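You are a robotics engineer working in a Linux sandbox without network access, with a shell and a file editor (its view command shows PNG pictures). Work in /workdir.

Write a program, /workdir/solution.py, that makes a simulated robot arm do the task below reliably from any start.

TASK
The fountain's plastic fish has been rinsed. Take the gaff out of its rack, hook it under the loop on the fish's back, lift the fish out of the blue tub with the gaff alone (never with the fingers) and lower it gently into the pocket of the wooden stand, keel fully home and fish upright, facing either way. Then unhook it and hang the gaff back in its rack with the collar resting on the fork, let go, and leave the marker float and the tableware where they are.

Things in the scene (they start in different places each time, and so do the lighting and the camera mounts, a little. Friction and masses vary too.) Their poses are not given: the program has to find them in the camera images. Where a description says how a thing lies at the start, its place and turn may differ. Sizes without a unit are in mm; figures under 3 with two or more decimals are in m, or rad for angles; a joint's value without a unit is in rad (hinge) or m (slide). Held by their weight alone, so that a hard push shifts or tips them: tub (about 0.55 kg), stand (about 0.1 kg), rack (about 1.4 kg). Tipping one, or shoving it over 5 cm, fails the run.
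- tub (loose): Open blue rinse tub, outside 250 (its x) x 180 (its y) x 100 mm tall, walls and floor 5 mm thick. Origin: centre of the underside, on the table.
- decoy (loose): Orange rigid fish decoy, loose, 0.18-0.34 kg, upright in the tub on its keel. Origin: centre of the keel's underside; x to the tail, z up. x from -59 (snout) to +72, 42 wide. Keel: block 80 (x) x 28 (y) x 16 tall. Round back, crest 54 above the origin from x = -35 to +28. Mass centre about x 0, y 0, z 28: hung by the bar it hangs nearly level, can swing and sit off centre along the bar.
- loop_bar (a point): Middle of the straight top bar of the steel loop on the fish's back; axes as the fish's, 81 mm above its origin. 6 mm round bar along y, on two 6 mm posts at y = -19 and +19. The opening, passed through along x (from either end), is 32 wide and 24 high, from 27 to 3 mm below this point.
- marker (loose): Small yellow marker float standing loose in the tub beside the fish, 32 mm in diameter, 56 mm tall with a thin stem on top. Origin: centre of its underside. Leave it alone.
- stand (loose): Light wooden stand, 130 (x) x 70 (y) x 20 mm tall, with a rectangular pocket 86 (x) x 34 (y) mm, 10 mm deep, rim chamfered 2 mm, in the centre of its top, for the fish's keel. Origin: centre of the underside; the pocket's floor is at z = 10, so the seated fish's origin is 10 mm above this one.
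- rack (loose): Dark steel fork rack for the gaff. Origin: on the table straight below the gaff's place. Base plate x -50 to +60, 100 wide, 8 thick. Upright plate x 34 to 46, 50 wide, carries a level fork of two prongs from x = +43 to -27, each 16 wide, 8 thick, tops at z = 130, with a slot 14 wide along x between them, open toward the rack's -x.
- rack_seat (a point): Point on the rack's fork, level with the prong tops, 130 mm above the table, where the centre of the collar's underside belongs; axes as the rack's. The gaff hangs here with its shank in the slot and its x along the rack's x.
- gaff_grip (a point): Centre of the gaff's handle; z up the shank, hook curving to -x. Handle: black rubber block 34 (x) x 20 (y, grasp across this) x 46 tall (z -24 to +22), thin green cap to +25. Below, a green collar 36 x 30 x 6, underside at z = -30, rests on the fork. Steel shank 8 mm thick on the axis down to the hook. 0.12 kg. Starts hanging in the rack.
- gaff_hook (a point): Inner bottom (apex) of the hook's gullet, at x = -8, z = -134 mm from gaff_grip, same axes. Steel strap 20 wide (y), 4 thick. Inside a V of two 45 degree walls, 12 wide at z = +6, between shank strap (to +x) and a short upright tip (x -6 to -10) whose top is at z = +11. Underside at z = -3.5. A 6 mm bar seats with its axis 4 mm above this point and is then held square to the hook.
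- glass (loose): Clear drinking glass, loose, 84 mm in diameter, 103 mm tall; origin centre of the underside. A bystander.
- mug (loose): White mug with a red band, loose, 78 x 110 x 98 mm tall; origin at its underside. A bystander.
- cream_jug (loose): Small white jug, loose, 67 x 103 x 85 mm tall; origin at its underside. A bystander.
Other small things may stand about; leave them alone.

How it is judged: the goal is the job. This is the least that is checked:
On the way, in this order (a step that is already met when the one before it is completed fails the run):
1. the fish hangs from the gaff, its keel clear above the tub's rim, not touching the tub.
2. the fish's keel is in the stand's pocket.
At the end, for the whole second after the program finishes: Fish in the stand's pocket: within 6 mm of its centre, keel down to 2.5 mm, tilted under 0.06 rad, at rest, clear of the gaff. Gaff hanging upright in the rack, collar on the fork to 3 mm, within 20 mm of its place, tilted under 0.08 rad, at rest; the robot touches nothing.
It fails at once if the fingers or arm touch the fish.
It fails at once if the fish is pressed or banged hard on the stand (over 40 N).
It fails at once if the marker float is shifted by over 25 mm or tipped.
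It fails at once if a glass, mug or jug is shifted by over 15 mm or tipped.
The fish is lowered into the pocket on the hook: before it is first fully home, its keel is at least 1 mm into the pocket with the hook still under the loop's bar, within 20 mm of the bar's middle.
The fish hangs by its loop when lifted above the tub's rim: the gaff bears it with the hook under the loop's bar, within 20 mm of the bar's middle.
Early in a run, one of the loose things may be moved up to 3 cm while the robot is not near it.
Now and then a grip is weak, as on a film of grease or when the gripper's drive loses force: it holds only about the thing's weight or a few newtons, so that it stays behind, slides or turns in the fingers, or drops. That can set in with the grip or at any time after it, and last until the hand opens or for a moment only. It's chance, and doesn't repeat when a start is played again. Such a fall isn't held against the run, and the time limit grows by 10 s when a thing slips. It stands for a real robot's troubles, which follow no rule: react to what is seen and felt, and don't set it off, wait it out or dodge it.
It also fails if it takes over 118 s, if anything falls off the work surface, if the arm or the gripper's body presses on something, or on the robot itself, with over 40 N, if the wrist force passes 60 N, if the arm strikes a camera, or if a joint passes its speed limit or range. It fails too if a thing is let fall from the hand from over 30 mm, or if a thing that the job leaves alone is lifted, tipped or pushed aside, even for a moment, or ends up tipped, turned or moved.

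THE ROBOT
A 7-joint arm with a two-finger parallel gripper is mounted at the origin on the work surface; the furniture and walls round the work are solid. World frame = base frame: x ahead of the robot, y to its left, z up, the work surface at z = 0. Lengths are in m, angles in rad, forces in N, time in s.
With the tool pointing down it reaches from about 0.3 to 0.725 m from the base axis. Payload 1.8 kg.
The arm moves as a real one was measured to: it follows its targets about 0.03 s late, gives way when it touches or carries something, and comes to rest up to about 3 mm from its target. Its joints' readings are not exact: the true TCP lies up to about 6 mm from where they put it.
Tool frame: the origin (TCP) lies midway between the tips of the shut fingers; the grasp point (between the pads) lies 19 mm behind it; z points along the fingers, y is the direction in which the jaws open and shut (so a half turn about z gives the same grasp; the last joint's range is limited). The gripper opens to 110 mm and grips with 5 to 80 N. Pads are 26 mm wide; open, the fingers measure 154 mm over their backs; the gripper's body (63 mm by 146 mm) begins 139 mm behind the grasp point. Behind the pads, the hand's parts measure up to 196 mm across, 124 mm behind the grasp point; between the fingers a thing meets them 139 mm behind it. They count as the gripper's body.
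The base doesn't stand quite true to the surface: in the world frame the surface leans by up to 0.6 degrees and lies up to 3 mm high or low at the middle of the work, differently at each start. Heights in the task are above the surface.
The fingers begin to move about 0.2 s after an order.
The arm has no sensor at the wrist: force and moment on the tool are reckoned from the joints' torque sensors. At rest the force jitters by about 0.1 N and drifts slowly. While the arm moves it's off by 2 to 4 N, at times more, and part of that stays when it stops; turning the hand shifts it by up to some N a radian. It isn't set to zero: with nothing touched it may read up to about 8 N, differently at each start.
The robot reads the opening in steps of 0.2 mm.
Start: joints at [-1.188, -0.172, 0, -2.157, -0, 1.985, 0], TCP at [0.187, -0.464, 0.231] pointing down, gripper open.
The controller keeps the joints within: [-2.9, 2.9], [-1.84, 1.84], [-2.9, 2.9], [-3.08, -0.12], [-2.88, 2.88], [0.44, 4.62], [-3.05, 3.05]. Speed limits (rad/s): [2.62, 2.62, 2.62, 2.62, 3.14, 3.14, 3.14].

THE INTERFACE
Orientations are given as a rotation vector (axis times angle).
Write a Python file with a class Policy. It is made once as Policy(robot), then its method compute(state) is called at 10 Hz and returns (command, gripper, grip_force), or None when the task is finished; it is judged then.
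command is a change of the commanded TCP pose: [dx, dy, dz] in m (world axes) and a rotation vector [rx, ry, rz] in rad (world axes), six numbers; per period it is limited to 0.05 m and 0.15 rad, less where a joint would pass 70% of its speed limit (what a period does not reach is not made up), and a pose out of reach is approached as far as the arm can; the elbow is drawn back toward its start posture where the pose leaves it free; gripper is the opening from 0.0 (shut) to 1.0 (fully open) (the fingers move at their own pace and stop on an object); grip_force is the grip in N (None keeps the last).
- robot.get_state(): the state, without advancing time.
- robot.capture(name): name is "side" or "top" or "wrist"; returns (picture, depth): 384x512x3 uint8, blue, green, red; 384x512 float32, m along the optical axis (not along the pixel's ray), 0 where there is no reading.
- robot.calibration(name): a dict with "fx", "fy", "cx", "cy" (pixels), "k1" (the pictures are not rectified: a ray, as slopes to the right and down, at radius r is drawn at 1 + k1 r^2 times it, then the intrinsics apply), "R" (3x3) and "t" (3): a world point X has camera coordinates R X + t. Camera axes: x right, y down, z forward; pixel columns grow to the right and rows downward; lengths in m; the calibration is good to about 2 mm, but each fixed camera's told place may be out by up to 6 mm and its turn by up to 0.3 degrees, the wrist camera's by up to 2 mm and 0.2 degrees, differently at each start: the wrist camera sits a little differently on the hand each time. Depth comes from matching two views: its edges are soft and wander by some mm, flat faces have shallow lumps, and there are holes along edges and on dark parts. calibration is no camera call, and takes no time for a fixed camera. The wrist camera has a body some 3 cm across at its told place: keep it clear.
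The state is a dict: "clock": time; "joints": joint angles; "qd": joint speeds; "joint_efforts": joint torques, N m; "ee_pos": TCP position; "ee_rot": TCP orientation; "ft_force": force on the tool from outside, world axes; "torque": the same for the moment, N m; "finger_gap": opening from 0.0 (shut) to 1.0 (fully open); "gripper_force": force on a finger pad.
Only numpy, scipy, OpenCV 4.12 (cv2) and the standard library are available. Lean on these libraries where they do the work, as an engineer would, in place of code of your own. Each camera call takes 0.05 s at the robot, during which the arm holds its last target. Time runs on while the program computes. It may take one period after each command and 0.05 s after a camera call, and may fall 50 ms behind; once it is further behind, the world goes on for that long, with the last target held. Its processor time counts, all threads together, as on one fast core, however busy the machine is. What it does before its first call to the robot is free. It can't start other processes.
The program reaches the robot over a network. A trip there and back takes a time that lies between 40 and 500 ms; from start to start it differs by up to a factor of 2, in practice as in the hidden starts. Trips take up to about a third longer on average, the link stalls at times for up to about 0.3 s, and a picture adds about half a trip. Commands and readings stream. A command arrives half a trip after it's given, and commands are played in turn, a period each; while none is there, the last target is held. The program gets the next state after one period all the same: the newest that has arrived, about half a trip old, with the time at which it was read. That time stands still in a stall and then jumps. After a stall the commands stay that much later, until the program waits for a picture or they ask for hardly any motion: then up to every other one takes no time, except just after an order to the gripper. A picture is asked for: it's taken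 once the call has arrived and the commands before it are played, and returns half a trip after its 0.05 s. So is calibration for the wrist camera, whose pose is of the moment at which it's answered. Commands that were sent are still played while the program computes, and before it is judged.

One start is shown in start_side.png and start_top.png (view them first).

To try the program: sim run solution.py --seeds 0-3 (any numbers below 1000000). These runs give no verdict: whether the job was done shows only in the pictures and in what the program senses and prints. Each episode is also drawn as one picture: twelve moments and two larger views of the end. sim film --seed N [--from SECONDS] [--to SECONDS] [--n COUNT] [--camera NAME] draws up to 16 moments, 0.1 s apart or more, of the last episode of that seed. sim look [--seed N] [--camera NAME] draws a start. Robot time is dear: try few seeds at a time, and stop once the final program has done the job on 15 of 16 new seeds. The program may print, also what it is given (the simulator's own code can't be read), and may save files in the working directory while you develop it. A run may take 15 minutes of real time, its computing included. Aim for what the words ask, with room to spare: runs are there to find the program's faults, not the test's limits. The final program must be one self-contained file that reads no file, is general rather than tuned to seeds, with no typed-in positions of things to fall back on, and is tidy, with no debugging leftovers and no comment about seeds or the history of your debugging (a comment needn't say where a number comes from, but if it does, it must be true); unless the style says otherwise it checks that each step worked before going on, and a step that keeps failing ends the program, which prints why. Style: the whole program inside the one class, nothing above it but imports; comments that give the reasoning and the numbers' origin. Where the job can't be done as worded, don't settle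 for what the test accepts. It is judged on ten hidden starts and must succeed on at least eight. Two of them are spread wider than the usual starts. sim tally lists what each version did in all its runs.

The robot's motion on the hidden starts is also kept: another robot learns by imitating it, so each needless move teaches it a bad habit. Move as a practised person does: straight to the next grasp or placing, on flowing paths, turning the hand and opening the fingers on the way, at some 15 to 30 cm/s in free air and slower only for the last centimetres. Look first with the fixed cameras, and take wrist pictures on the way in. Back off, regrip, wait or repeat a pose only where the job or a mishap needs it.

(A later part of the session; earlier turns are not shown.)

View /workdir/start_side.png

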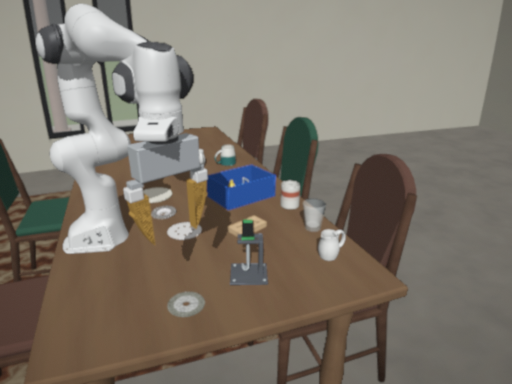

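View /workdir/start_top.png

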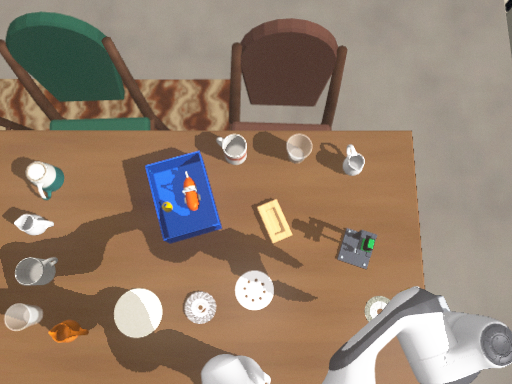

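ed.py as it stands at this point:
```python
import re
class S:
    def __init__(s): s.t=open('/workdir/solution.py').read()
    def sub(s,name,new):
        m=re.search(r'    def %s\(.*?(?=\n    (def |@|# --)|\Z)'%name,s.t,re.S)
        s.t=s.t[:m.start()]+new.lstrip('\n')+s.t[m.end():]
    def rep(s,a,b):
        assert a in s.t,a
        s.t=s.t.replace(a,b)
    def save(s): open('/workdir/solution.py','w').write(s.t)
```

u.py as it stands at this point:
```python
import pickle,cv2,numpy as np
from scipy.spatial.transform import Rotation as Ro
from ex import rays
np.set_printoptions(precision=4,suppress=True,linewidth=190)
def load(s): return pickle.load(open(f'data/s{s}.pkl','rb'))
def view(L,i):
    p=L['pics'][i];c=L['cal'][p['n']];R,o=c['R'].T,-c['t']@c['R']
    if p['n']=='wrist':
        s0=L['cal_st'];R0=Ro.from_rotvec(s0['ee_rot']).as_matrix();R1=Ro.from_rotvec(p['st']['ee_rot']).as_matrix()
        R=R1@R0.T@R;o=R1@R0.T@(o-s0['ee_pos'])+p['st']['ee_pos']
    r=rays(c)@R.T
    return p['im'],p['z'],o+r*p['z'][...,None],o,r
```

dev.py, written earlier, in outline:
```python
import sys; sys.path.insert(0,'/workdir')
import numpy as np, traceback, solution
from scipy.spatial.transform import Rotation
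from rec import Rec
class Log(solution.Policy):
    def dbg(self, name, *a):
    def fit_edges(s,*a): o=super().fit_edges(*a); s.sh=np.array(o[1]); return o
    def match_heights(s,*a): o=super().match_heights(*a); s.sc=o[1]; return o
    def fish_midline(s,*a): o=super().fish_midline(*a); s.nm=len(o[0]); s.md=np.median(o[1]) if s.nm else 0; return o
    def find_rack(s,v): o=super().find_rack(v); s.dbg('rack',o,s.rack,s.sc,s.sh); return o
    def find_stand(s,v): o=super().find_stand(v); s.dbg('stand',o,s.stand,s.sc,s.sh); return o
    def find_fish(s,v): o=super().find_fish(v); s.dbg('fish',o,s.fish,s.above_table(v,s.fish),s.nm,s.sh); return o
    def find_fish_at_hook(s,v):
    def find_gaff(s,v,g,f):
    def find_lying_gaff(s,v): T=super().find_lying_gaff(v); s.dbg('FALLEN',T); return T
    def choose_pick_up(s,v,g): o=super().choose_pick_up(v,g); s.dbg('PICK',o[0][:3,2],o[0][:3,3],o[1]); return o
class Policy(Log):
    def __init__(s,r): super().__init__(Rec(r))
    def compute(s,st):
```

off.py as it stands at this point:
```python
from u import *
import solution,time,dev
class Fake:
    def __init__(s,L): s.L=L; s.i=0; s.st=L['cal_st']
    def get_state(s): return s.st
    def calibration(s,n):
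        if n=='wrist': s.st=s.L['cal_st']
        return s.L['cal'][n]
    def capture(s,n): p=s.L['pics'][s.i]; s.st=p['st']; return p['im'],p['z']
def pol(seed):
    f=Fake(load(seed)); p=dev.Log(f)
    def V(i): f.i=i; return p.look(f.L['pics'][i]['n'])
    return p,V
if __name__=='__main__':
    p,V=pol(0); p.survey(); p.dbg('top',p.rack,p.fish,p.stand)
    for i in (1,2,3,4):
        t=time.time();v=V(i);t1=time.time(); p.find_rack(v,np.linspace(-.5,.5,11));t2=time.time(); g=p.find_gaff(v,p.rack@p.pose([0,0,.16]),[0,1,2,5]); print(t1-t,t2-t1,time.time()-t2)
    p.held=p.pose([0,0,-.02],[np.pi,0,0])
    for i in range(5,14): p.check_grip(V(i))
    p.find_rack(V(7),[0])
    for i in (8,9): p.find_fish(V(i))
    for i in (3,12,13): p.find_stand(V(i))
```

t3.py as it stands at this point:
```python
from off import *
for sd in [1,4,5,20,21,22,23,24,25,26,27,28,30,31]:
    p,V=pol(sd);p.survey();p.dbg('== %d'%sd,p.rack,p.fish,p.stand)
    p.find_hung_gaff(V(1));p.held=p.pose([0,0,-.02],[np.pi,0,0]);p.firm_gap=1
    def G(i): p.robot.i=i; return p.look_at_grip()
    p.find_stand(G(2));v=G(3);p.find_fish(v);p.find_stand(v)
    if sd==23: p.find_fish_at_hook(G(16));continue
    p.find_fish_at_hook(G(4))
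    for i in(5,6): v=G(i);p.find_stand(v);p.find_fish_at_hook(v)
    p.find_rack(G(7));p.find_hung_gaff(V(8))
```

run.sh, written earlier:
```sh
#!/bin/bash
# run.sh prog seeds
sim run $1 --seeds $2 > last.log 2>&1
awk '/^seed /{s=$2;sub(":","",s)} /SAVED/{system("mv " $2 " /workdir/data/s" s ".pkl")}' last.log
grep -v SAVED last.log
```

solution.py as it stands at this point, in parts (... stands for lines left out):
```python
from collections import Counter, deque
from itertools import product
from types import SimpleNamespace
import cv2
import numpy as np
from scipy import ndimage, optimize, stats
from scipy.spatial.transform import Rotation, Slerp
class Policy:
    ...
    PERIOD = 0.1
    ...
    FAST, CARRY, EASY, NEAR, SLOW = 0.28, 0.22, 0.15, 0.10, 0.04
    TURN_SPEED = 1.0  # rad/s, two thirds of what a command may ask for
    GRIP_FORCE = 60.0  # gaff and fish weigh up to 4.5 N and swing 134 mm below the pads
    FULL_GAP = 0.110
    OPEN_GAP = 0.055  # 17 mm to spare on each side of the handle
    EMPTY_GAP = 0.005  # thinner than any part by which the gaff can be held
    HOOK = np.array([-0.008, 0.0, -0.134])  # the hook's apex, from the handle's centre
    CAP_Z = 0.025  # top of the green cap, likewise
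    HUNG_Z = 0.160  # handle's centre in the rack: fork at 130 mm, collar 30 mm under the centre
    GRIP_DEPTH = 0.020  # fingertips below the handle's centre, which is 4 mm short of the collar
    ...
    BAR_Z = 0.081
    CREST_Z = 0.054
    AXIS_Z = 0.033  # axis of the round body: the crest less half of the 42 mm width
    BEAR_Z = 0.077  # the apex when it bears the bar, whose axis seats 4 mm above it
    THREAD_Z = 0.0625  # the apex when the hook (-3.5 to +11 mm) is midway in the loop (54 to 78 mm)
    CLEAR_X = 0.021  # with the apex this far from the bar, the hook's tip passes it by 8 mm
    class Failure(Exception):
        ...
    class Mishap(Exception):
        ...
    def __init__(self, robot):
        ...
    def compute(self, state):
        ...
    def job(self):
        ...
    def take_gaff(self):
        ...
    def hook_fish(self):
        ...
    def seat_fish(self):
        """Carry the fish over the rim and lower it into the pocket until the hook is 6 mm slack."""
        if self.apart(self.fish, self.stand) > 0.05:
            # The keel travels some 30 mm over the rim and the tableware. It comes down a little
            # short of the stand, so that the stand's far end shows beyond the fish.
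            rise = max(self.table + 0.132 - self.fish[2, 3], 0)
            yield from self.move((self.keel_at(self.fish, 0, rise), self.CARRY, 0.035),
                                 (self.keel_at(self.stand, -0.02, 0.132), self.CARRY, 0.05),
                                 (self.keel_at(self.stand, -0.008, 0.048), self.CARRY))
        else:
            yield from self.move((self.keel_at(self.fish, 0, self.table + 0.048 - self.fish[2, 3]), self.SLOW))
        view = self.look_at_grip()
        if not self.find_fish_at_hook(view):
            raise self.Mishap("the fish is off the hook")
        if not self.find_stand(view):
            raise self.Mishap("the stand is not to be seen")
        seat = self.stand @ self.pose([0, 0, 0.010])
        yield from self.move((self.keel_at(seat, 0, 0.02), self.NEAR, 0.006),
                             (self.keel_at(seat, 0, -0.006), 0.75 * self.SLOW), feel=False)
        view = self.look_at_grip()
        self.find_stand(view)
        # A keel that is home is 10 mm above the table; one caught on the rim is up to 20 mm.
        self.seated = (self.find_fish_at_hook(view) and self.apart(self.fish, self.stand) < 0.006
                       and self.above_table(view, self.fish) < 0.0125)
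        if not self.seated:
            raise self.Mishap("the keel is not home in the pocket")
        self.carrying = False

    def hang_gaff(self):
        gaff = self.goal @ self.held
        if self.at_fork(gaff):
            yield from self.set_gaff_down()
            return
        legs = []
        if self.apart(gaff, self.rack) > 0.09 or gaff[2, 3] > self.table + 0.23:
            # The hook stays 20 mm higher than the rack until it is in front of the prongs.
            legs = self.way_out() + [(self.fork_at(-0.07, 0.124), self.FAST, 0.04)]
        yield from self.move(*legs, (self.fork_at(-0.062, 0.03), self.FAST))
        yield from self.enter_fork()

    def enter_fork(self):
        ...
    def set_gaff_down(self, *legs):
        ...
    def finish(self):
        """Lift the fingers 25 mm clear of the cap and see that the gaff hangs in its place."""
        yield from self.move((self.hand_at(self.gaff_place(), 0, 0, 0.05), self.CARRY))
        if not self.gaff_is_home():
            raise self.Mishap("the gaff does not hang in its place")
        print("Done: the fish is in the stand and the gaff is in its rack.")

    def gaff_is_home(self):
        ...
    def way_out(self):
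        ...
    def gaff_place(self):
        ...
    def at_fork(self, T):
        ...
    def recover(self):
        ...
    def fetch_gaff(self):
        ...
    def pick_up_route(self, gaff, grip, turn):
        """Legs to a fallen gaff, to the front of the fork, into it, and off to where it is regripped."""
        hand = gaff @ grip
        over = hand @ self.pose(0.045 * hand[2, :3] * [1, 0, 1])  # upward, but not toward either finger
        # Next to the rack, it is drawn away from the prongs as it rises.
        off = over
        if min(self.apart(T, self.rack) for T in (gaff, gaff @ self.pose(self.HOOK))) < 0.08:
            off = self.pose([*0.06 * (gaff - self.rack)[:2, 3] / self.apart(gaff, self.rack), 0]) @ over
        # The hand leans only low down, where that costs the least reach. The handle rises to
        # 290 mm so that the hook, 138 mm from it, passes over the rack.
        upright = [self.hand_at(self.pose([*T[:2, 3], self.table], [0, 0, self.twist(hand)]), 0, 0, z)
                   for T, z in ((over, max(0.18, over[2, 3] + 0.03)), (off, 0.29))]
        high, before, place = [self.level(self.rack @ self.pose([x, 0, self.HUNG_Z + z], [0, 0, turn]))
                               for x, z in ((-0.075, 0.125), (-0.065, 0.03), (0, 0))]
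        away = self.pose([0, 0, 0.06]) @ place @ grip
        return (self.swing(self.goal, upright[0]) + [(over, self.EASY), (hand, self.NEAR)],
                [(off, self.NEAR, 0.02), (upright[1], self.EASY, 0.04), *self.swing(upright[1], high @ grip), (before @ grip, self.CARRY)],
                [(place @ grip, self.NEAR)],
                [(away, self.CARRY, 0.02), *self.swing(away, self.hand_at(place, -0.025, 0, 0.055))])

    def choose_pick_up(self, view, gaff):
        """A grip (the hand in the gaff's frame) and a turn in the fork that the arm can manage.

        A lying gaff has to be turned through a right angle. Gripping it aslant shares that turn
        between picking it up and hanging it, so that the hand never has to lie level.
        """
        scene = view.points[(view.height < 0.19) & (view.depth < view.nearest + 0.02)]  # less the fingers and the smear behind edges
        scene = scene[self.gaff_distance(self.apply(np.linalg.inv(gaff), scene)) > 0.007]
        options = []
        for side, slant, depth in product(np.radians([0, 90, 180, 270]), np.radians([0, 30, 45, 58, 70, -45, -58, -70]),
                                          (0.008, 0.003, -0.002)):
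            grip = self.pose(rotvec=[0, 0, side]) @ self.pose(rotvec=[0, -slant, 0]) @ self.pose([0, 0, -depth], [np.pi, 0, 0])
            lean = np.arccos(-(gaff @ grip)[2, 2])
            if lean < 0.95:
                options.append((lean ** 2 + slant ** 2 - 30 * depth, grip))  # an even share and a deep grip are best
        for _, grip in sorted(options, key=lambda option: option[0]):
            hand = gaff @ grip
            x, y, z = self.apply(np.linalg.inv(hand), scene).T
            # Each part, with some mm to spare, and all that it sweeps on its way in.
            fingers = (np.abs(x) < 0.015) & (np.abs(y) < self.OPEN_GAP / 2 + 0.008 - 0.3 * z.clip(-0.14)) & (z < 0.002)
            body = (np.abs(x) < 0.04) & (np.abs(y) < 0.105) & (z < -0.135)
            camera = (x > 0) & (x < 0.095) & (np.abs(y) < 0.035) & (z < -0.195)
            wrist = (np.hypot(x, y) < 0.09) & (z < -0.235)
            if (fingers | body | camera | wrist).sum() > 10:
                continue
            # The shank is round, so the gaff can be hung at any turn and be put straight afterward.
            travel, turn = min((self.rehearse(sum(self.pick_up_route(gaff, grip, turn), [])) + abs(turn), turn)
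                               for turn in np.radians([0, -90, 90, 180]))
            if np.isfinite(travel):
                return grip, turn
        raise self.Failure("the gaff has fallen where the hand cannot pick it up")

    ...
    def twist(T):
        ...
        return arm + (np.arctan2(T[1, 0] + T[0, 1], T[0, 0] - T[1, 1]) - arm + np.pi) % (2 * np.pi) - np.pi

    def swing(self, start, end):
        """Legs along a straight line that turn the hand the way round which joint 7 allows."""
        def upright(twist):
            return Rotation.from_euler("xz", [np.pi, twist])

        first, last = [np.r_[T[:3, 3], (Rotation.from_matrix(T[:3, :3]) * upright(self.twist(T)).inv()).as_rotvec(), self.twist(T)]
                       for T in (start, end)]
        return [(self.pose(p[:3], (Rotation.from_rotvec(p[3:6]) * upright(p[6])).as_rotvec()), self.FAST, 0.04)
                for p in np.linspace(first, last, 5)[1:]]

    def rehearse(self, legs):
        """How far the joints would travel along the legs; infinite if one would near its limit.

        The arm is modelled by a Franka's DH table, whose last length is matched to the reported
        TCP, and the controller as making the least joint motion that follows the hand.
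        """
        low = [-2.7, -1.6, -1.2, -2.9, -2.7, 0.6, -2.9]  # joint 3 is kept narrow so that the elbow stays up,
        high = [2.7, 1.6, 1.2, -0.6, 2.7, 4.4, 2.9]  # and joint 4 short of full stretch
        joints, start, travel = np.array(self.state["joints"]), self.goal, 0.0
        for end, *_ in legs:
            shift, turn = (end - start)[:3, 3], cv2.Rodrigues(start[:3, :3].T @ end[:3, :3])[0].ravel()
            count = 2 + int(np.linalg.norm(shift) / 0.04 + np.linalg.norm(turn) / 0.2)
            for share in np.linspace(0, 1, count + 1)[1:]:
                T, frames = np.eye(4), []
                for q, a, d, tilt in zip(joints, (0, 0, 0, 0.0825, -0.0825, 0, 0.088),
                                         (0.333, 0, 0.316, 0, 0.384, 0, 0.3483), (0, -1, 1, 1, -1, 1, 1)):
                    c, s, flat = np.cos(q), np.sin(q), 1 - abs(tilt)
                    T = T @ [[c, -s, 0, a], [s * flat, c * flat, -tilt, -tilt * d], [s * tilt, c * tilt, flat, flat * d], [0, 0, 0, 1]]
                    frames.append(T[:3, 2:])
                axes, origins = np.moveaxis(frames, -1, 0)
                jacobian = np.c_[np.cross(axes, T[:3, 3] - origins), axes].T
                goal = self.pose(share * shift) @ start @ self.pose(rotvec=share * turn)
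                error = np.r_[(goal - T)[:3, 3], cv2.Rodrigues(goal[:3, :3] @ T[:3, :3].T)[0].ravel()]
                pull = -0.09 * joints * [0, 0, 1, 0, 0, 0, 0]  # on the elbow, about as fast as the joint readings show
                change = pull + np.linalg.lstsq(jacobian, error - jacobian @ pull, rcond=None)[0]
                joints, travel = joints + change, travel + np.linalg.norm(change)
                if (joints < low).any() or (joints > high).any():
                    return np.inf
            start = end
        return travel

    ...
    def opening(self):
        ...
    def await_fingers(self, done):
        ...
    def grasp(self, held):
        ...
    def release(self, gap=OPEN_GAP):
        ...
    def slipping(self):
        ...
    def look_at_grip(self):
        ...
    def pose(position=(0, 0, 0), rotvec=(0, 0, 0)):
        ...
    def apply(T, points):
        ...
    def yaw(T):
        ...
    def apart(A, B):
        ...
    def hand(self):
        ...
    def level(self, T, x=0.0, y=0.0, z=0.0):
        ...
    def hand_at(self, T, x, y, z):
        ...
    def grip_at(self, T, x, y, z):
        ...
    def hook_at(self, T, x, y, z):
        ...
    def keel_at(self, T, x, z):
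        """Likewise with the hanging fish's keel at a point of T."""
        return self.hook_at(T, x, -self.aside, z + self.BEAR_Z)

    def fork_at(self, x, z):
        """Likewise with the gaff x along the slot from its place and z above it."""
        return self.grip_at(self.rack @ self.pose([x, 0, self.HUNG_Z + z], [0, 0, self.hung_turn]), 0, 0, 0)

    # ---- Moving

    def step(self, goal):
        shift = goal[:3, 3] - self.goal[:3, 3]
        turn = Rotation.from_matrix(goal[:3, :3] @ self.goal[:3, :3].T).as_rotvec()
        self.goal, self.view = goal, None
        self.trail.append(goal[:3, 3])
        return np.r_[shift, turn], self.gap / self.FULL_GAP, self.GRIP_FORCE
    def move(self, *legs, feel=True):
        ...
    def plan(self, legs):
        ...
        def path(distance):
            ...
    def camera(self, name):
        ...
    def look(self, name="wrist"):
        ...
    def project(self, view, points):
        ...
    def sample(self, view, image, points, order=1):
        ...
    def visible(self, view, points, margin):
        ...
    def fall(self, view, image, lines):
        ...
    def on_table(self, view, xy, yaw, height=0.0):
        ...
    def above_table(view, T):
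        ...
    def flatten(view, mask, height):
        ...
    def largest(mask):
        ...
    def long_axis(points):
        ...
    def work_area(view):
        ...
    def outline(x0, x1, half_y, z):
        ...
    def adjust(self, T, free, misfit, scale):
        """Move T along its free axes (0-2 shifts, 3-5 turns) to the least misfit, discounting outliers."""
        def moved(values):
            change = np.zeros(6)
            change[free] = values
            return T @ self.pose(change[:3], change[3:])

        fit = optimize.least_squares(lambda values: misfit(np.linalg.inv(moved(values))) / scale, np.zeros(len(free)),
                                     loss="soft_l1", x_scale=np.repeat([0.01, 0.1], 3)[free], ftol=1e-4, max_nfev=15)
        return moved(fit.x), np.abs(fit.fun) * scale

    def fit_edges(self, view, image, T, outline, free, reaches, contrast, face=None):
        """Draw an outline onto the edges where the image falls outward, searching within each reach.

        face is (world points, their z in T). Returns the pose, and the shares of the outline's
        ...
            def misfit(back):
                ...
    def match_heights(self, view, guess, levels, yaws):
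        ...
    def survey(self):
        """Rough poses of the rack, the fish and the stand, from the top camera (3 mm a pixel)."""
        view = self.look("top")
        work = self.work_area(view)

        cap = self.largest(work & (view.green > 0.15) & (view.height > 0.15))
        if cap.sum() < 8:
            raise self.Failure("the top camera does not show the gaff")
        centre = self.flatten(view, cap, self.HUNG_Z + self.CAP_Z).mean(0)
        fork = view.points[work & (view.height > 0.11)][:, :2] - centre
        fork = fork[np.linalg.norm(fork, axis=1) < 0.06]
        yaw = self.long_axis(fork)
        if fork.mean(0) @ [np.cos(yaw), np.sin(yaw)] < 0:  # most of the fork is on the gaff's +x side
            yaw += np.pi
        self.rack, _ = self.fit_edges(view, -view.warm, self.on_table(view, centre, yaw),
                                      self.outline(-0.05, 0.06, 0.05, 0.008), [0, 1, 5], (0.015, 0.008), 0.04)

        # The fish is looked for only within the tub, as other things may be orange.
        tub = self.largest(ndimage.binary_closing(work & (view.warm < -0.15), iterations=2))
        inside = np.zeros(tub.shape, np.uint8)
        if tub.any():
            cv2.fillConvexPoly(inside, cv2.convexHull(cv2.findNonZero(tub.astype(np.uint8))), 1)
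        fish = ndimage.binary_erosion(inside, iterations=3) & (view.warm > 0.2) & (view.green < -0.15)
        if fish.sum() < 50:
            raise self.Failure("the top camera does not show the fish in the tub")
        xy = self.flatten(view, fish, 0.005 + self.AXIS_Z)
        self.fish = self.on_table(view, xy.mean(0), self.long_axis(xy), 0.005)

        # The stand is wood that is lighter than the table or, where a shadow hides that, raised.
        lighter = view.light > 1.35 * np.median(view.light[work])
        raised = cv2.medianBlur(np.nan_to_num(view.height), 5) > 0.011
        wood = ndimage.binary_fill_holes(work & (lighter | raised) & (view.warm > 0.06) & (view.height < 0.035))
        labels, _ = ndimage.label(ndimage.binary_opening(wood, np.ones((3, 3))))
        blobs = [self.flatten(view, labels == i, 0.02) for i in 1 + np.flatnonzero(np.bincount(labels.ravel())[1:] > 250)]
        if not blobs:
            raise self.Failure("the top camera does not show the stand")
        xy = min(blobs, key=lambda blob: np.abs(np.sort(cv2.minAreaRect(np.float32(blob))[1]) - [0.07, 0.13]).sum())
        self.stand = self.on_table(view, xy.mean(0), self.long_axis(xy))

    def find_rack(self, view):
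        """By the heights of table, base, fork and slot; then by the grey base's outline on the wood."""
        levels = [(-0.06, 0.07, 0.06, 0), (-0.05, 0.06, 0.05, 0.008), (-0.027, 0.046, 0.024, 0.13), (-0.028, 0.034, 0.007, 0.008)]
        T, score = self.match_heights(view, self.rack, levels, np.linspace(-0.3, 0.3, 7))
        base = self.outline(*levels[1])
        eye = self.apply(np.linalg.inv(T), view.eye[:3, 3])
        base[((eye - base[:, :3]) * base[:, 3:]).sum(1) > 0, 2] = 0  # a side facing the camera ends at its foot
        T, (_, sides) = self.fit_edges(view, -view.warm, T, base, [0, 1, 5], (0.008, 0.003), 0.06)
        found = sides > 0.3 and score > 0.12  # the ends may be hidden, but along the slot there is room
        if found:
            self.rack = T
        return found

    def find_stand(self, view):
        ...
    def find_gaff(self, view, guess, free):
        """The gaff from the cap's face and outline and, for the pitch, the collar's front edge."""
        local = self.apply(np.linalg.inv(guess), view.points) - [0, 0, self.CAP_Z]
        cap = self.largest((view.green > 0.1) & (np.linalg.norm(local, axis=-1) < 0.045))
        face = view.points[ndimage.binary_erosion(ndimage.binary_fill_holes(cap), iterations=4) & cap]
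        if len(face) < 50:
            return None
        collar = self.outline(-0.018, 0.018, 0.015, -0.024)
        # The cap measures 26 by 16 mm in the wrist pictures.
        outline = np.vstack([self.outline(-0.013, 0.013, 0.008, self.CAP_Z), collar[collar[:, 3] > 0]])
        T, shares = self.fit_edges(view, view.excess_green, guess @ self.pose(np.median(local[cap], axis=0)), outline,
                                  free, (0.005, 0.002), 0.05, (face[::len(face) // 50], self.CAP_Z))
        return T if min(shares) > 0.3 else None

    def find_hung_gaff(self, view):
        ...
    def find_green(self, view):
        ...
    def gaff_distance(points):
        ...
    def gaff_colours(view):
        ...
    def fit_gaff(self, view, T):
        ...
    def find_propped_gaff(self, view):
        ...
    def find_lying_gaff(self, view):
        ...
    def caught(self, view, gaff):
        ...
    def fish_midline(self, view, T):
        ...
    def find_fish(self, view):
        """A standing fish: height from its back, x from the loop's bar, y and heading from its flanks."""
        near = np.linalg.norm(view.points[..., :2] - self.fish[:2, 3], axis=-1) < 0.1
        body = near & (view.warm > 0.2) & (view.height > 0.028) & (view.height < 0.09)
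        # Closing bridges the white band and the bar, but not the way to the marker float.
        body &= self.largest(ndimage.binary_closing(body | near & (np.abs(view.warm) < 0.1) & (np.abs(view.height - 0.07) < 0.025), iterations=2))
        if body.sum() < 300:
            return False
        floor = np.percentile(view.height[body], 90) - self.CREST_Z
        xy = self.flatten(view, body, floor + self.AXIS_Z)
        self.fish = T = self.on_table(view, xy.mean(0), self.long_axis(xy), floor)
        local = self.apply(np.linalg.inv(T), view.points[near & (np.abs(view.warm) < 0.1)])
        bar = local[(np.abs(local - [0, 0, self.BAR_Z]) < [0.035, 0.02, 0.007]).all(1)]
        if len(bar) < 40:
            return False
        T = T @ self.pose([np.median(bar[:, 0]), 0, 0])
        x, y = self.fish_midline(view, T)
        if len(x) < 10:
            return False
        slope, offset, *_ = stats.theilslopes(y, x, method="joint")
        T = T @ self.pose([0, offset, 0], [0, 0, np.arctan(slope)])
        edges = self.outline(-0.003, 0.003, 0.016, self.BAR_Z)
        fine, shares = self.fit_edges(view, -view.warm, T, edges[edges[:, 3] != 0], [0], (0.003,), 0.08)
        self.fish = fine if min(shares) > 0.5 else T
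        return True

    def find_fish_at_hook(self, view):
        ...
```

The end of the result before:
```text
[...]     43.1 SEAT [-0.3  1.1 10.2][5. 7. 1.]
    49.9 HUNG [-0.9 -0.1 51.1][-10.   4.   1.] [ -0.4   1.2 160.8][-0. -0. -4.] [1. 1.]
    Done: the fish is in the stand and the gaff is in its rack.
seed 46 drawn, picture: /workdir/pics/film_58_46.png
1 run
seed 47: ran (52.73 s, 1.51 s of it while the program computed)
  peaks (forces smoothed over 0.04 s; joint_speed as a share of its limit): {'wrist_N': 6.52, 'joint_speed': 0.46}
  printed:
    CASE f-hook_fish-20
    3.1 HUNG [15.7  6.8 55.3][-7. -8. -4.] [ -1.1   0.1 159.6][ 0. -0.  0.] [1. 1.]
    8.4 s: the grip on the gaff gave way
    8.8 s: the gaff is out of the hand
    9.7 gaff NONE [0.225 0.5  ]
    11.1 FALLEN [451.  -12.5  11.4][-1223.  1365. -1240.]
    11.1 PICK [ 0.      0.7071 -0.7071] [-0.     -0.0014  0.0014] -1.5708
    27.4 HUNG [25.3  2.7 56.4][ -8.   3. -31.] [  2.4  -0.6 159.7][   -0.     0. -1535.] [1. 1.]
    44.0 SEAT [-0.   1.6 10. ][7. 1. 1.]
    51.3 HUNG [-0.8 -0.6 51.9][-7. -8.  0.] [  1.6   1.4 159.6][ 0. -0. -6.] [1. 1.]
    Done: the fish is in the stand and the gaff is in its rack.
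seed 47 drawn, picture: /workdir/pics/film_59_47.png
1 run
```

```bash
cd /workdir; python3 - <<'E'
from ed import S
s=S()
s.rep("self.move((self.keel_at(self.fish, 0, rise), self.CARRY","self.move((self.within_reach(self.keel_at(self.fish, 0, rise)), self.CARRY")
s.rep("(self.keel_at(self.stand, -0.02, 0.132), self.CARRY","(self.within_reach(self.keel_at(self.stand, -0.02, 0.132)), self.CARRY")
s.rep('''    # ---- Moving
''','''    def within_reach(self, hand):
        """Far out and high up, lean the gaff back about the fish's bar rather than stretch the arm."""
        # From the DH table in rehearse: shoulder to wrist is 0.719 m at most, of which 0.70 is used.
        x, y, z = self.apply(hand, [0, 0, -0.3483])
        excess = np.hypot(x, y) - 0.088 - np.sqrt(0.70 ** 2 - (z - 0.333) ** 2)
        hook = self.held @ self.pose(self.HOOK)
        lean = np.clip(excess / (0.3483 + hook[2, 3]), 0, 0.2)
        return hand @ hook @ self.pose(rotvec=[0, -lean, 0]) @ np.linalg.inv(hook)

    # ---- Moving
''')
s.rep('''        print("Done:''','''        view = self.look("top")
        shown = (np.linalg.norm(view.points[..., :2] - self.stand[:2, 3], axis=-1) < 0.05) & (view.height < 0.1)
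        # That circle covers some 700 pixels unless the arm hides it.
        if shown.sum() > 500 and (shown & (view.height > 0.05)).sum() < 30:
            raise self.Failure("the fish is no longer in the stand")
        print("Done:''')
s.rep("see that the gaff hangs in its place.","see that both things are in place.")
s.rep('''        scene = view.points[(view.height < 0.19) & (view.depth < view.nearest + 0.02)]  # less the fingers and the smear behind edges
''','''        # Obstacles: all that is seen but the fingers, the smear behind edges and the gaff itself.
        scene = view.points[(view.height < 0.19) & (view.depth < view.nearest + 0.02)]
''')
s.rep('''        for side, slant, depth in product(np.radians([0, 90, 180, 270]), np.radians([0, 30, 45, 58, 70, -45, -58, -70]),
                                          (0.008, 0.003, -0.002)):
            grip = self.pose(rotvec=[0, 0, side]) @ self.pose(rotvec=[0, -slant, 0]) @ self.pose([0, 0, -depth], [np.pi, 0, 0])
''','''        sides, slants = np.radians([0, 90, 180, 270]), np.radians([0, 30, 45, 58, 70, -45, -58, -70])
        for side, slant, depth in product(sides, slants, (0.008, 0.003, -0.002)):
            approach = Rotation.from_euler("ZY", [side, -slant]).as_rotvec()
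            grip = self.pose(rotvec=approach) @ self.pose([0, 0, -depth], [np.pi, 0, 0])
''')
s.rep('''            if lean < 0.95:
                options.append((lean ** 2 + slant ** 2 - 30 * depth, grip))  # an even share and a deep grip are best''','''            if lean < 0.95:  # an even share and a deep grip are tried first
                options.append((lean ** 2 + slant ** 2 - 30 * depth, grip))''')
s.rep('''    def hang_gaff(self):
''','''    def hang_gaff(self):
        """Take the gaff to the rack from wherever it is, set the collar on the fork and let go."""
''')
s.rep("0.04), *self.swing(upright[1], high @ grip), (before @ grip, self.CARRY)],","0.04), *self.swing(upright[1], high @ grip),\n                 (before @ grip, self.CARRY)],")
s.rep("-tilt * d], [s * tilt","-tilt * d],\n                             [s * tilt")
s.rep('''        first, last = [np.r_[T[:3, 3], (Rotation.from_matrix(T[:3, :3]) * upright(self.twist(T)).inv()).as_rotvec(), self.twist(T)]
                       for T in (start, end)]
''','''        def split(T):
            lean = Rotation.from_matrix(T[:3, :3]) * upright(self.twist(T)).inv()
            return np.r_[T[:3, 3], lean.as_rotvec(), self.twist(T)]

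''')
s.rep("np.linspace(first, last, 5)","np.linspace(split(start), split(end), 5)")
s.rep("(-0.05, 0.06, 0.05, 0.008), (-0.027,","(-0.05, 0.06, 0.05, 0.008),\n                  (-0.027,")
s.rep('''        blobs = [self.flatten(view, labels == i, 0.02) for i in 1 + np.flatnonzero(np.bincount(labels.ravel())[1:] > 250)]
''','''        large = 1 + np.flatnonzero(np.bincount(labels.ravel())[1:] > 250)
        blobs = [np.float32(self.flatten(view, labels == i, 0.02)) for i in large]
''')
s.rep("cv2.minAreaRect(np.float32(blob))","cv2.minAreaRect(blob)")
s.rep('''        fit = optimize.least_squares(lambda values: misfit(np.linalg.inv(moved(values))) / scale, np.zeros(len(free)),
                                     loss="soft_l1", x_scale=np.repeat([0.01, 0.1], 3)[free], ftol=1e-4, max_nfev=15)''','''        fit = optimize.least_squares(
            lambda values: misfit(np.linalg.inv(moved(values))) / scale, np.zeros(len(free)),
            loss="soft_l1", x_scale=np.repeat([0.01, 0.1], 3)[free], ftol=1e-4, max_nfev=15)''')
s.save()
from u import *
E=[];Q=[]
for sd in list(range(20,32))+[42,44,45,46,47,48,49]:
    for p in load(sd)['pics']: E.append(np.linalg.norm(p['err']));Q.append(abs(p['st']['qd']).max())
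print(np.sort(E)[-8:],np.sort(Q)[-8:],len(E))
E
awk 'length>120{print FILENAME":"FNR": "$0}' solution.py
cat > far.py <<'E'
import sys; sys.path.insert(0,'/workdir')
import dev, numpy as np
# test only: pretend the carry waypoints are 0.74 m out
class Policy(dev.Policy):
    def within_reach(s,h):
        D=s.pose([*(h[:2,3]*(.74/np.linalg.norm(h[:2,3])-1)),0]); o=np.linalg.inv(D)@super().within_reach(D@h); s.dbg('LEAN',o[:3,2]); return o
E
./run.sh far.py 50 | grep -vE ' (rack|stand) [01]| gaff \['; python3 - <<'E'
from off import *
p,V=pol(50);p.survey();p.find_stand(V(3));p.find_stand(V(5));v=V(-1);m=(np.linalg.norm(v.points[..., :2] - p.stand[:2, 3], axis=-1) < 0.05) & (v.height < 0.1);print(m.sum(),(m&(v.height>.05)).sum())
E
```

```text
[0.0024 0.0024 0.0025 0.0025 0.0026 0.0029 0.0031 0.0036] [0.0148 0.0151 0.0158 0.0167 0.0167 0.017  0.0177 0.0189] 222
solution.py:190:         yield from self.set_gaff_down((self.fork_at(-0.04, 0.02), self.NEAR, 0.005), (self.fork_at(0, 0.008), self.NEAR, 0.006))
solution.py:410:         yield from self.await_fingers(lambda: self.opening() < width or self.state["gripper_force"] > self.GRIP_FORCE / 2)
solution.py:885:         guess = self.pose(np.median(view.points[cap], axis=0) - [0, 0, self.CAP_Z], [0, 0, self.long_axis(view.points[cap][:, :2])])
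solution.py:941:         body &= self.largest(ndimage.binary_closing(body | near & (np.abs(view.warm) < 0.1) & (np.abs(view.height - 0.07) < 0.025), iterations=2))
seed 50: ran (24.88 s, 0.6 s of it while the program computed)
  peaks (forces smoothed over 0.04 s; joint_speed as a share of its limit): {'wrist_N': 5.89, 'joint_speed': 0.39}
  printed:
    2.8 HUNG [33.6 -2.2 59. ][  4.  -8. -33.] [  1.3   0.7 160.7][ 0.  0. 31.] [1.    0.525]
    8.8 fish 1 [661.9 237.5   3.6][  6.   2. 286.] 0.0049 35 [1.]
    11.7 hang 1 0.0007 0.0004 23 0.0163
    11.7 LEAN [ 0.0791  0.0232 -0.9966]
    11.7 LEAN [ 0.0762 -0.0275 -0.9967]
    15.2 hang 1 0.0009 0.0008 17 0.0475
    16.9 hang 1 0.0007 0.0003 16 0.0099
    16.9 SEAT [-0.3  0.2  9.9][-6. -4. -4.]
    23.2 HUNG [-1.5  0.7 50.7][-0. -8. 10.] [  0.2   1.  160.5][ -0.  -0. -13.] [1. 1.]
    Done: the fish is in the stand and the gaff is in its rack.
seed 50 drawn, picture: /workdir/pics/film_60_50.png
1 run
8.8 stand 1 [537.7 -43.9  -2.5][   5.    4. -346.] 0.499 [0.5   0.475]
15.2 stand 1 [536.8 -41.7  -2.1][   8.    2. -350.] 0.2569 [0.4  0.85]
651 288
```

```bash
cd /workdir; head -8 last.log; python3 - <<'E'
from ed import S
s=S()
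s.rep("self.NEAR, 0.005), (self.fork_at(0, 0.008)","self.NEAR, 0.005),\n                                      (self.fork_at(0, 0.008)")
s.rep("self.await_fingers(lambda: self.opening() < width","self.await_fingers(\n            lambda: self.opening() < width")
s.rep('''        guess = self.pose(np.median(view.points[cap], axis=0) - [0, 0, self.CAP_Z], [0, 0, self.long_axis(view.points[cap][:, :2])])
''','''        face = view.points[cap]
        guess = self.pose(np.median(face, axis=0) - [0, 0, self.CAP_Z], [0, 0, self.long_axis(face[:, :2])])
''')
s.rep('''        # Closing bridges the white band and the bar, but not the way to the marker float.
        body &= self.largest(ndimage.binary_closing(body | near & (np.abs(view.warm) < 0.1) & (np.abs(view.height - 0.07) < 0.025), iterations=2))
''','''        # The white band and the loop join head and tail into one patch, apart from the marker float.
        pale = near & (np.abs(view.warm) < 0.1) & (view.height > 0.045) & (view.height < 0.11)
        body &= self.largest(ndimage.binary_closing(body | pale, iterations=2))
''')
s.rep("view.points[near & (np.abs(view.warm) < 0.1)]","view.points[pale]")
s.save()
from off import *
p,V=pol(50);p.survey();v=V(1);T=p.find_hung_gaff(v);im=cv2.resize(p.robot.L['pics'][1]['im'],None,fx=8,fy=8,interpolation=cv2.INTER_CUBIC)
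for u in p.project(v,p.apply(T,p.outline(-.013,.013,.008,.025)[:,:3]))[0]: cv2.circle(im,tuple(((u+.5)*8).astype(int).tolist()),2,(0,0,255),-1)
cv2.imwrite('a.png',im[800:1700,1500:2400])
E
wc -l solution.py; grep -c "def " solution.py; grep -o "def [a-z_]*" solution.py | sort | uniq -d
```

View /workdir/a.png

```text
seed 50: ran (24.88 s, 0.6 s of it while the program computed)
  peaks (forces smoothed over 0.04 s; joint_speed as a share of its limit): {'wrist_N': 5.89, 'joint_speed': 0.39}
  printed:
    2.8 rack 1 [ 512.9 -236.5   -3.1][   6.    4. -388.] 0.393 [0.55 1.  ]
    2.8 HUNG [33.6 -2.2 59. ][  4.  -8. -33.] [  1.3   0.7 160.7][ 0.  0. 31.] [1.    0.525]
    5.3 gaff [  0.5   2.  -20.6][-0. -0. -0.] [  1.5  -2.7 173.1][-9. -2. 30.] [1. 1.]
    5.3 stand 1 [534.2 -42.6  -2.5][   5.    5. -344.] 0.6249 [0.55  0.825]
    8.8 gaff [  0.4   2.  -20.6][-0.  0. -0.] [-74.  474.3 266.3][ -3.  -4. 671.] [1. 1.]
2.8 rack 1 [ 512.9 -236.5   -3.1][   6.    4. -387.] 0.393 [0.55 1.  ]
2.8 HUNG [33.6 -2.2 59. ][  4.  -8. -34.] [  1.3   0.8 160.7][ 0.  0. 31.] [1.    0.525]
980 solution.py
78
```

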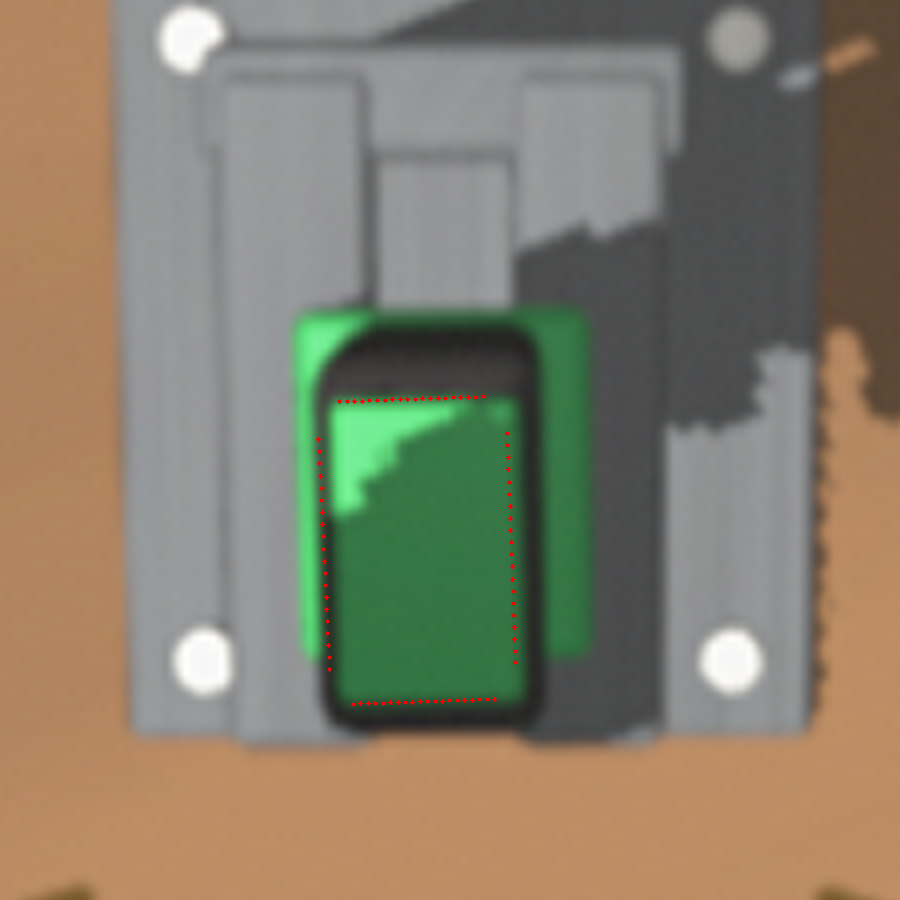

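```bash
cd /workdir; sed -i 's/free, (0.005, 0.002), 0.05/free, (0.0025, 0.002, 0.002), 0.05/' solution.py; sed -i 's/28,30,31\]/28,30,31,50]/' t3.py; python3 t3.py > t3.log; grep -cE 'NONE|(fish|hang|rack) 0' t3.log; grep -E 'gaff|HUNG' t3.log | sed 's/.*\[//;s/\]//' | tr -s ' ' '\n' | grep . | sort -n | head -3; sim run solution.py --seeds 100-107 | tee f1.log | grep -v printed
```

```text
0
0.825
0.85
0.875
seed 100: ran (27.2 s, 0.62 s of it while the program computed)
  peaks (forces smoothed over 0.04 s; joint_speed as a share of its limit): {'wrist_N': 4.72, 'joint_speed': 0.22}
    Done: the fish is in the stand and the gaff is in its rack.
seed 101: ran (27.57 s, 0.61 s of it while the program computed)
  peaks (forces smoothed over 0.04 s; joint_speed as a share of its limit): {'wrist_N': 5.42, 'joint_speed': 0.21}
    Done: the fish is in the stand and the gaff is in its rack.
seed 102: ran (27.3 s, 0.58 s of it while the program computed)
  peaks (forces smoothed over 0.04 s; joint_speed as a share of its limit): {'wrist_N': 5.04, 'joint_speed': 0.23}
    Done: the fish is in the stand and the gaff is in its rack.
seed 103: ran (28.71 s, 0.62 s of it while the program computed)
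  peaks (forces smoothed over 0.04 s; joint_speed as a share of its limit): {'wrist_N': 5.87, 'joint_speed': 0.29}
    Done: the fish is in the stand and the gaff is in its rack.
seed 104: ran (25.01 s, 0.62 s of it while the program computed)
  peaks (forces smoothed over 0.04 s; joint_speed as a share of its limit): {'wrist_N': 5.94, 'joint_speed': 0.31}
    Done: the fish is in the stand and the gaff is in its rack.
seed 105: ran (27.9 s, 0.51 s of it while the program computed)
  peaks (forces smoothed over 0.04 s; joint_speed as a share of its limit): {'wrist_N': 5.83, 'joint_speed': 0.28}
    Done: the fish is in the stand and the gaff is in its rack.
seed 106: ran (26.42 s, 0.57 s of it while the program computed)
  peaks (forces smoothed over 0.04 s; joint_speed as a share of its limit): {'wrist_N': 6.72, 'joint_speed': 0.25}
    Done: the fish is in the stand and the gaff is in its rack.
seed 107: ran (25.65 s, 0.6 s of it while the program computed)
  peaks (forces smoothed over 0.04 s; joint_speed as a share of its limit): {'wrist_N': 5.28, 'joint_speed': 0.22}
    Done: the fish is in the stand and the gaff is in its rack.
seed 100 drawn, picture: /workdir/pics/film_68_100.png
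seed 101 drawn, picture: /workdir/pics/film_68_101.png
seed 102 drawn, picture: /workdir/pics/film_68_102.png
seed 103 drawn, picture: /workdir/pics/film_68_103.png
seed 104 drawn, picture: /workdir/pics/film_68_104.png
seed 105 drawn, picture: /workdir/pics/film_68_105.png
seed 106 drawn, picture: /workdir/pics/film_68_106.png
seed 107 drawn, picture: /workdir/pics/film_68_107.png
8 run
```

```bash
cd /workdir; sim run solution.py --seeds 108-115 | tee f2.log | grep -vE 'printed|drawn'; python3 - <<'E'
import cv2,glob,numpy as np
I=[]
for s in range(100,116):
    im=cv2.imread(glob.glob(f'pics/film_*_{s}.png')[0]);o=np.hstack([im[780:1000,230:350],im[770:990,740:1100]]);cv2.putText(o,str(s),(125,20),0,.6,(0,0,255),2);I.append(o)
cv2.imwrite('a.png',np.vstack([np.hstack(I[i:i+4]) for i in range(0,16,4)]))
E
sim film --seed 104 --from 8.5 --to 19 --n 16 --camera wrist; cp $(ls -t pics/part* | head -1) b.png
```

View /workdir/a.png

View /workdir/b.png

```text
seed 108: ran (26.15 s, 0.55 s of it while the program computed)
  peaks (forces smoothed over 0.04 s; joint_speed as a share of its limit): {'wrist_N': 5.18, 'joint_speed': 0.28}
    Done: the fish is in the stand and the gaff is in its rack.
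seed 109: ran (25.07 s, 0.48 s of it while the program computed)
  peaks (forces smoothed over 0.04 s; joint_speed as a share of its limit): {'wrist_N': 5.24, 'joint_speed': 0.25}
    Done: the fish is in the stand and the gaff is in its rack.
seed 110: ran (26.83 s, 0.47 s of it while the program computed)
  peaks (forces smoothed over 0.04 s; joint_speed as a share of its limit): {'wrist_N': 5.39, 'joint_speed': 0.47}
    Done: the fish is in the stand and the gaff is in its rack.
seed 111: ran (24.34 s, 0.53 s of it while the program computed)
  peaks (forces smoothed over 0.04 s; joint_speed as a share of its limit): {'wrist_N': 5.12, 'joint_speed': 0.22}
    Done: the fish is in the stand and the gaff is in its rack.
seed 112: ran (28.07 s, 0.61 s of it while the program computed)
  peaks (forces smoothed over 0.04 s; joint_speed as a share of its limit): {'wrist_N': 6.21, 'joint_speed': 0.27}
    Done: the fish is in the stand and the gaff is in its rack.
seed 113: ran (24.74 s, 0.61 s of it while the program computed)
  peaks (forces smoothed over 0.04 s; joint_speed as a share of its limit): {'wrist_N': 5.41, 'joint_speed': 0.19}
    Done: the fish is in the stand and the gaff is in its rack.
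seed 114: ran (27.33 s, 0.65 s of it while the program computed)
  peaks (forces smoothed over 0.04 s; joint_speed as a share of its limit): {'wrist_N': 5.02, 'joint_speed': 0.29}
    5.5 s: the gaff did not come up with the hand
    Done: the fish is in the stand and the gaff is in its rack.
seed 115: ran (31.47 s, 0.88 s of it while the program computed)
  peaks (forces smoothed over 0.04 s; joint_speed as a share of its limit): {'wrist_N': 5.37, 'joint_speed': 0.28}
    6.6 s: the grip on the gaff gave way
    Done: the fish is in the stand and the gaff is in its rack.
8 run
picture: /workdir/pics/part_3_104.png
```

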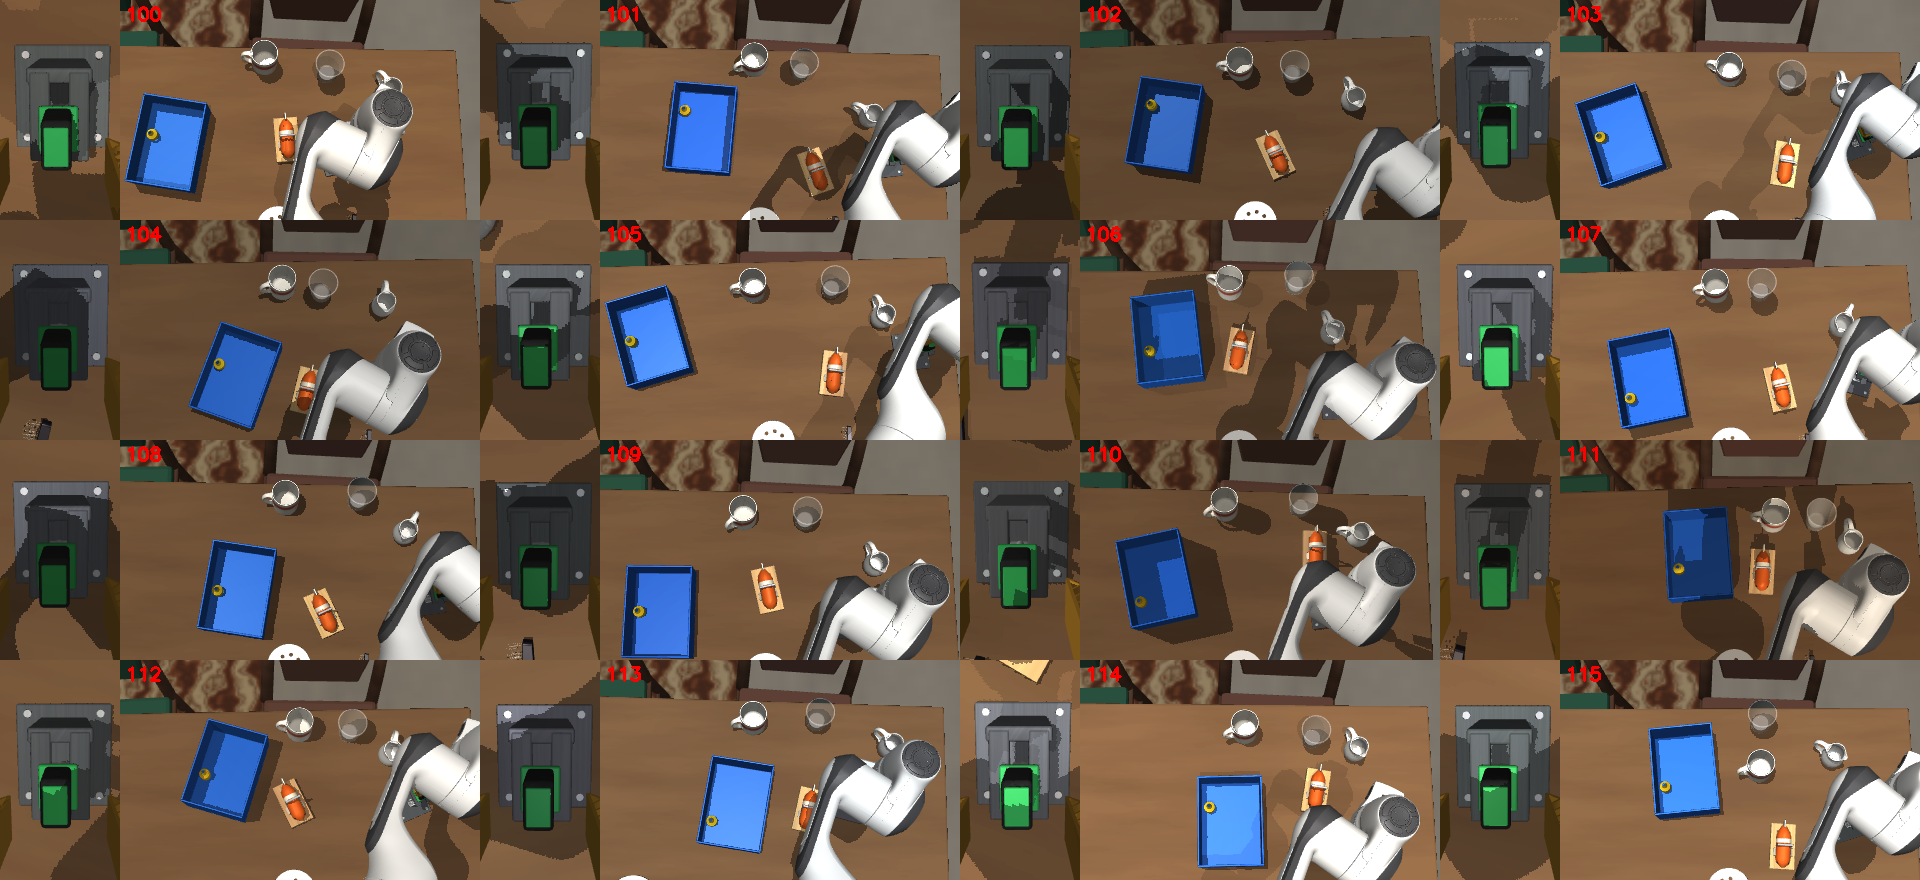

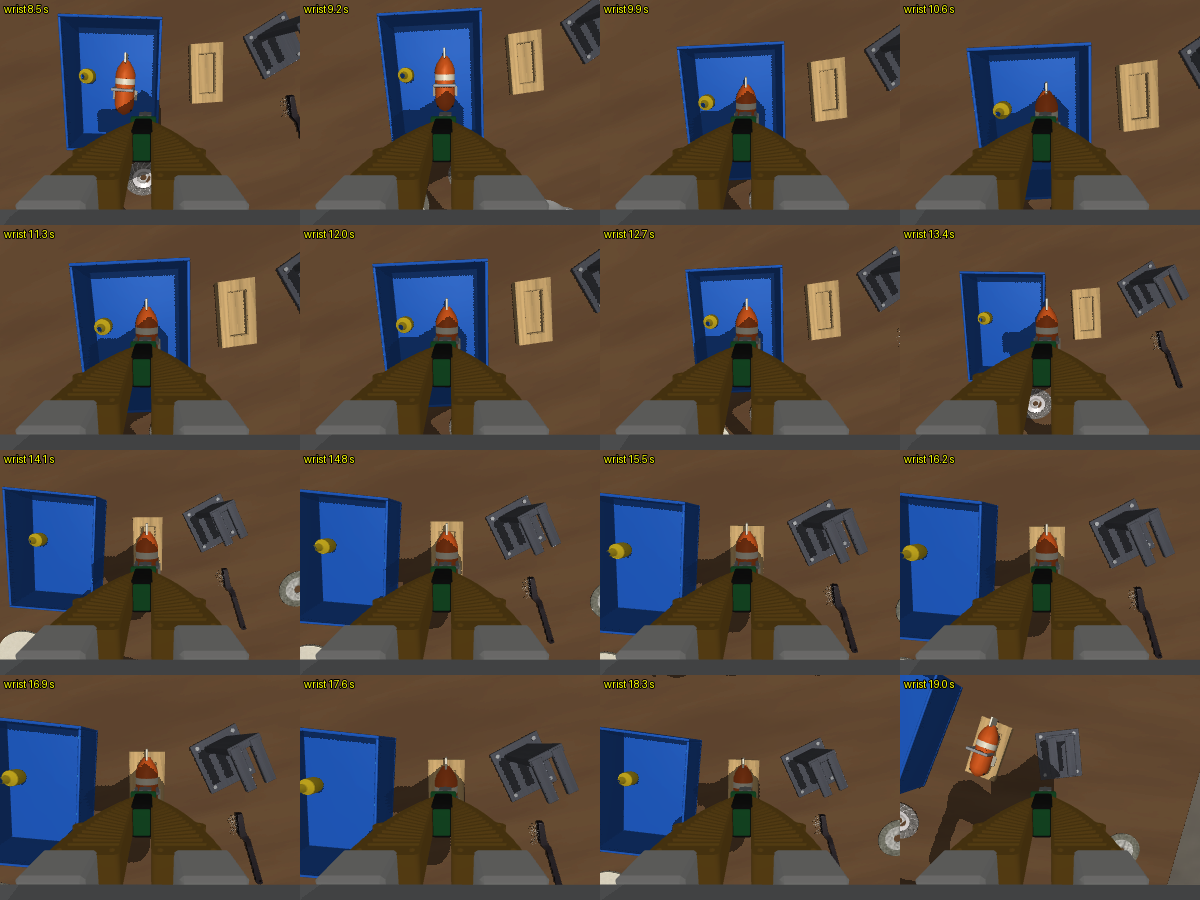

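```bash
cd /workdir; sim tally | tail -25; grep -nE 'seed|dbg|open\(|pickle|print\(' solution.py; grep -nE '^[^ ]' solution.py; mkdir -p dev && mv cap.py v*.py ex.py rec.py u.py off.py t?.py st.py show.py ed.py dev.py inj.py miss.py far.py run.sh *.log a.png b.png data cases dev/; ls
```

```text
version 1, cap.py: 6 runs, on seeds 0-5; peak wrist force 0 N, highest fall 0 mm, largest shift of a thing to be left alone 0 mm
version 2, ex.py: 1 runs, on seeds 0; peak wrist force 4 N, highest fall 0 mm, largest shift of a thing to be left alone 0 mm
version 3, dev.py: 2 runs, on seeds 1-2; peak wrist force 6 N, highest fall 2 mm, largest shift of a thing to be left alone 0 mm
version 4, dev.py: 8 runs, on seeds 2-9; peak wrist force 0 N, highest fall 0 mm, largest shift of a thing to be left alone 0 mm
version 5, dev.py: 16 runs, on seeds 2-5,20-31; peak wrist force 7 N, highest fall 2 mm, largest shift of a thing to be left alone 0 mm
version 6, inj.py: 25 runs, on seeds 10-15,40-48; peak wrist force 61 N, highest fall 120 mm, largest shift of a thing to be left alone 159 mm
version 7, miss.py: 1 runs, on seeds 49; peak wrist force 6 N, highest fall 2 mm, largest shift of a thing to be left alone 0 mm
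version 8, far.py: 1 runs, on seeds 50; peak wrist force 6 N, highest fall 2 mm, largest shift of a thing to be left alone 0 mm
version 9, solution.py as it stands: 16 runs, on seeds 100-115; peak wrist force 7 N, highest fall 2 mm, largest shift of a thing to be left alone 0 mm
75:            print(f"Stopped: {why}")
99:                print(f"{self.state['clock']:.1f} s: {what}")
207:        print("Done: the fish is in the stand and the gaff is in its rack.")
1:from collections import Counter, deque
2:from itertools import product
3:from types import SimpleNamespace
5:import cv2
6:import numpy as np
7:from scipy import ndimage, optimize, stats
8:from scipy.spatial.transform import Rotation, Slerp
11:class Policy:
dev
pics
solution.py
start_side.png
start_top.png
```

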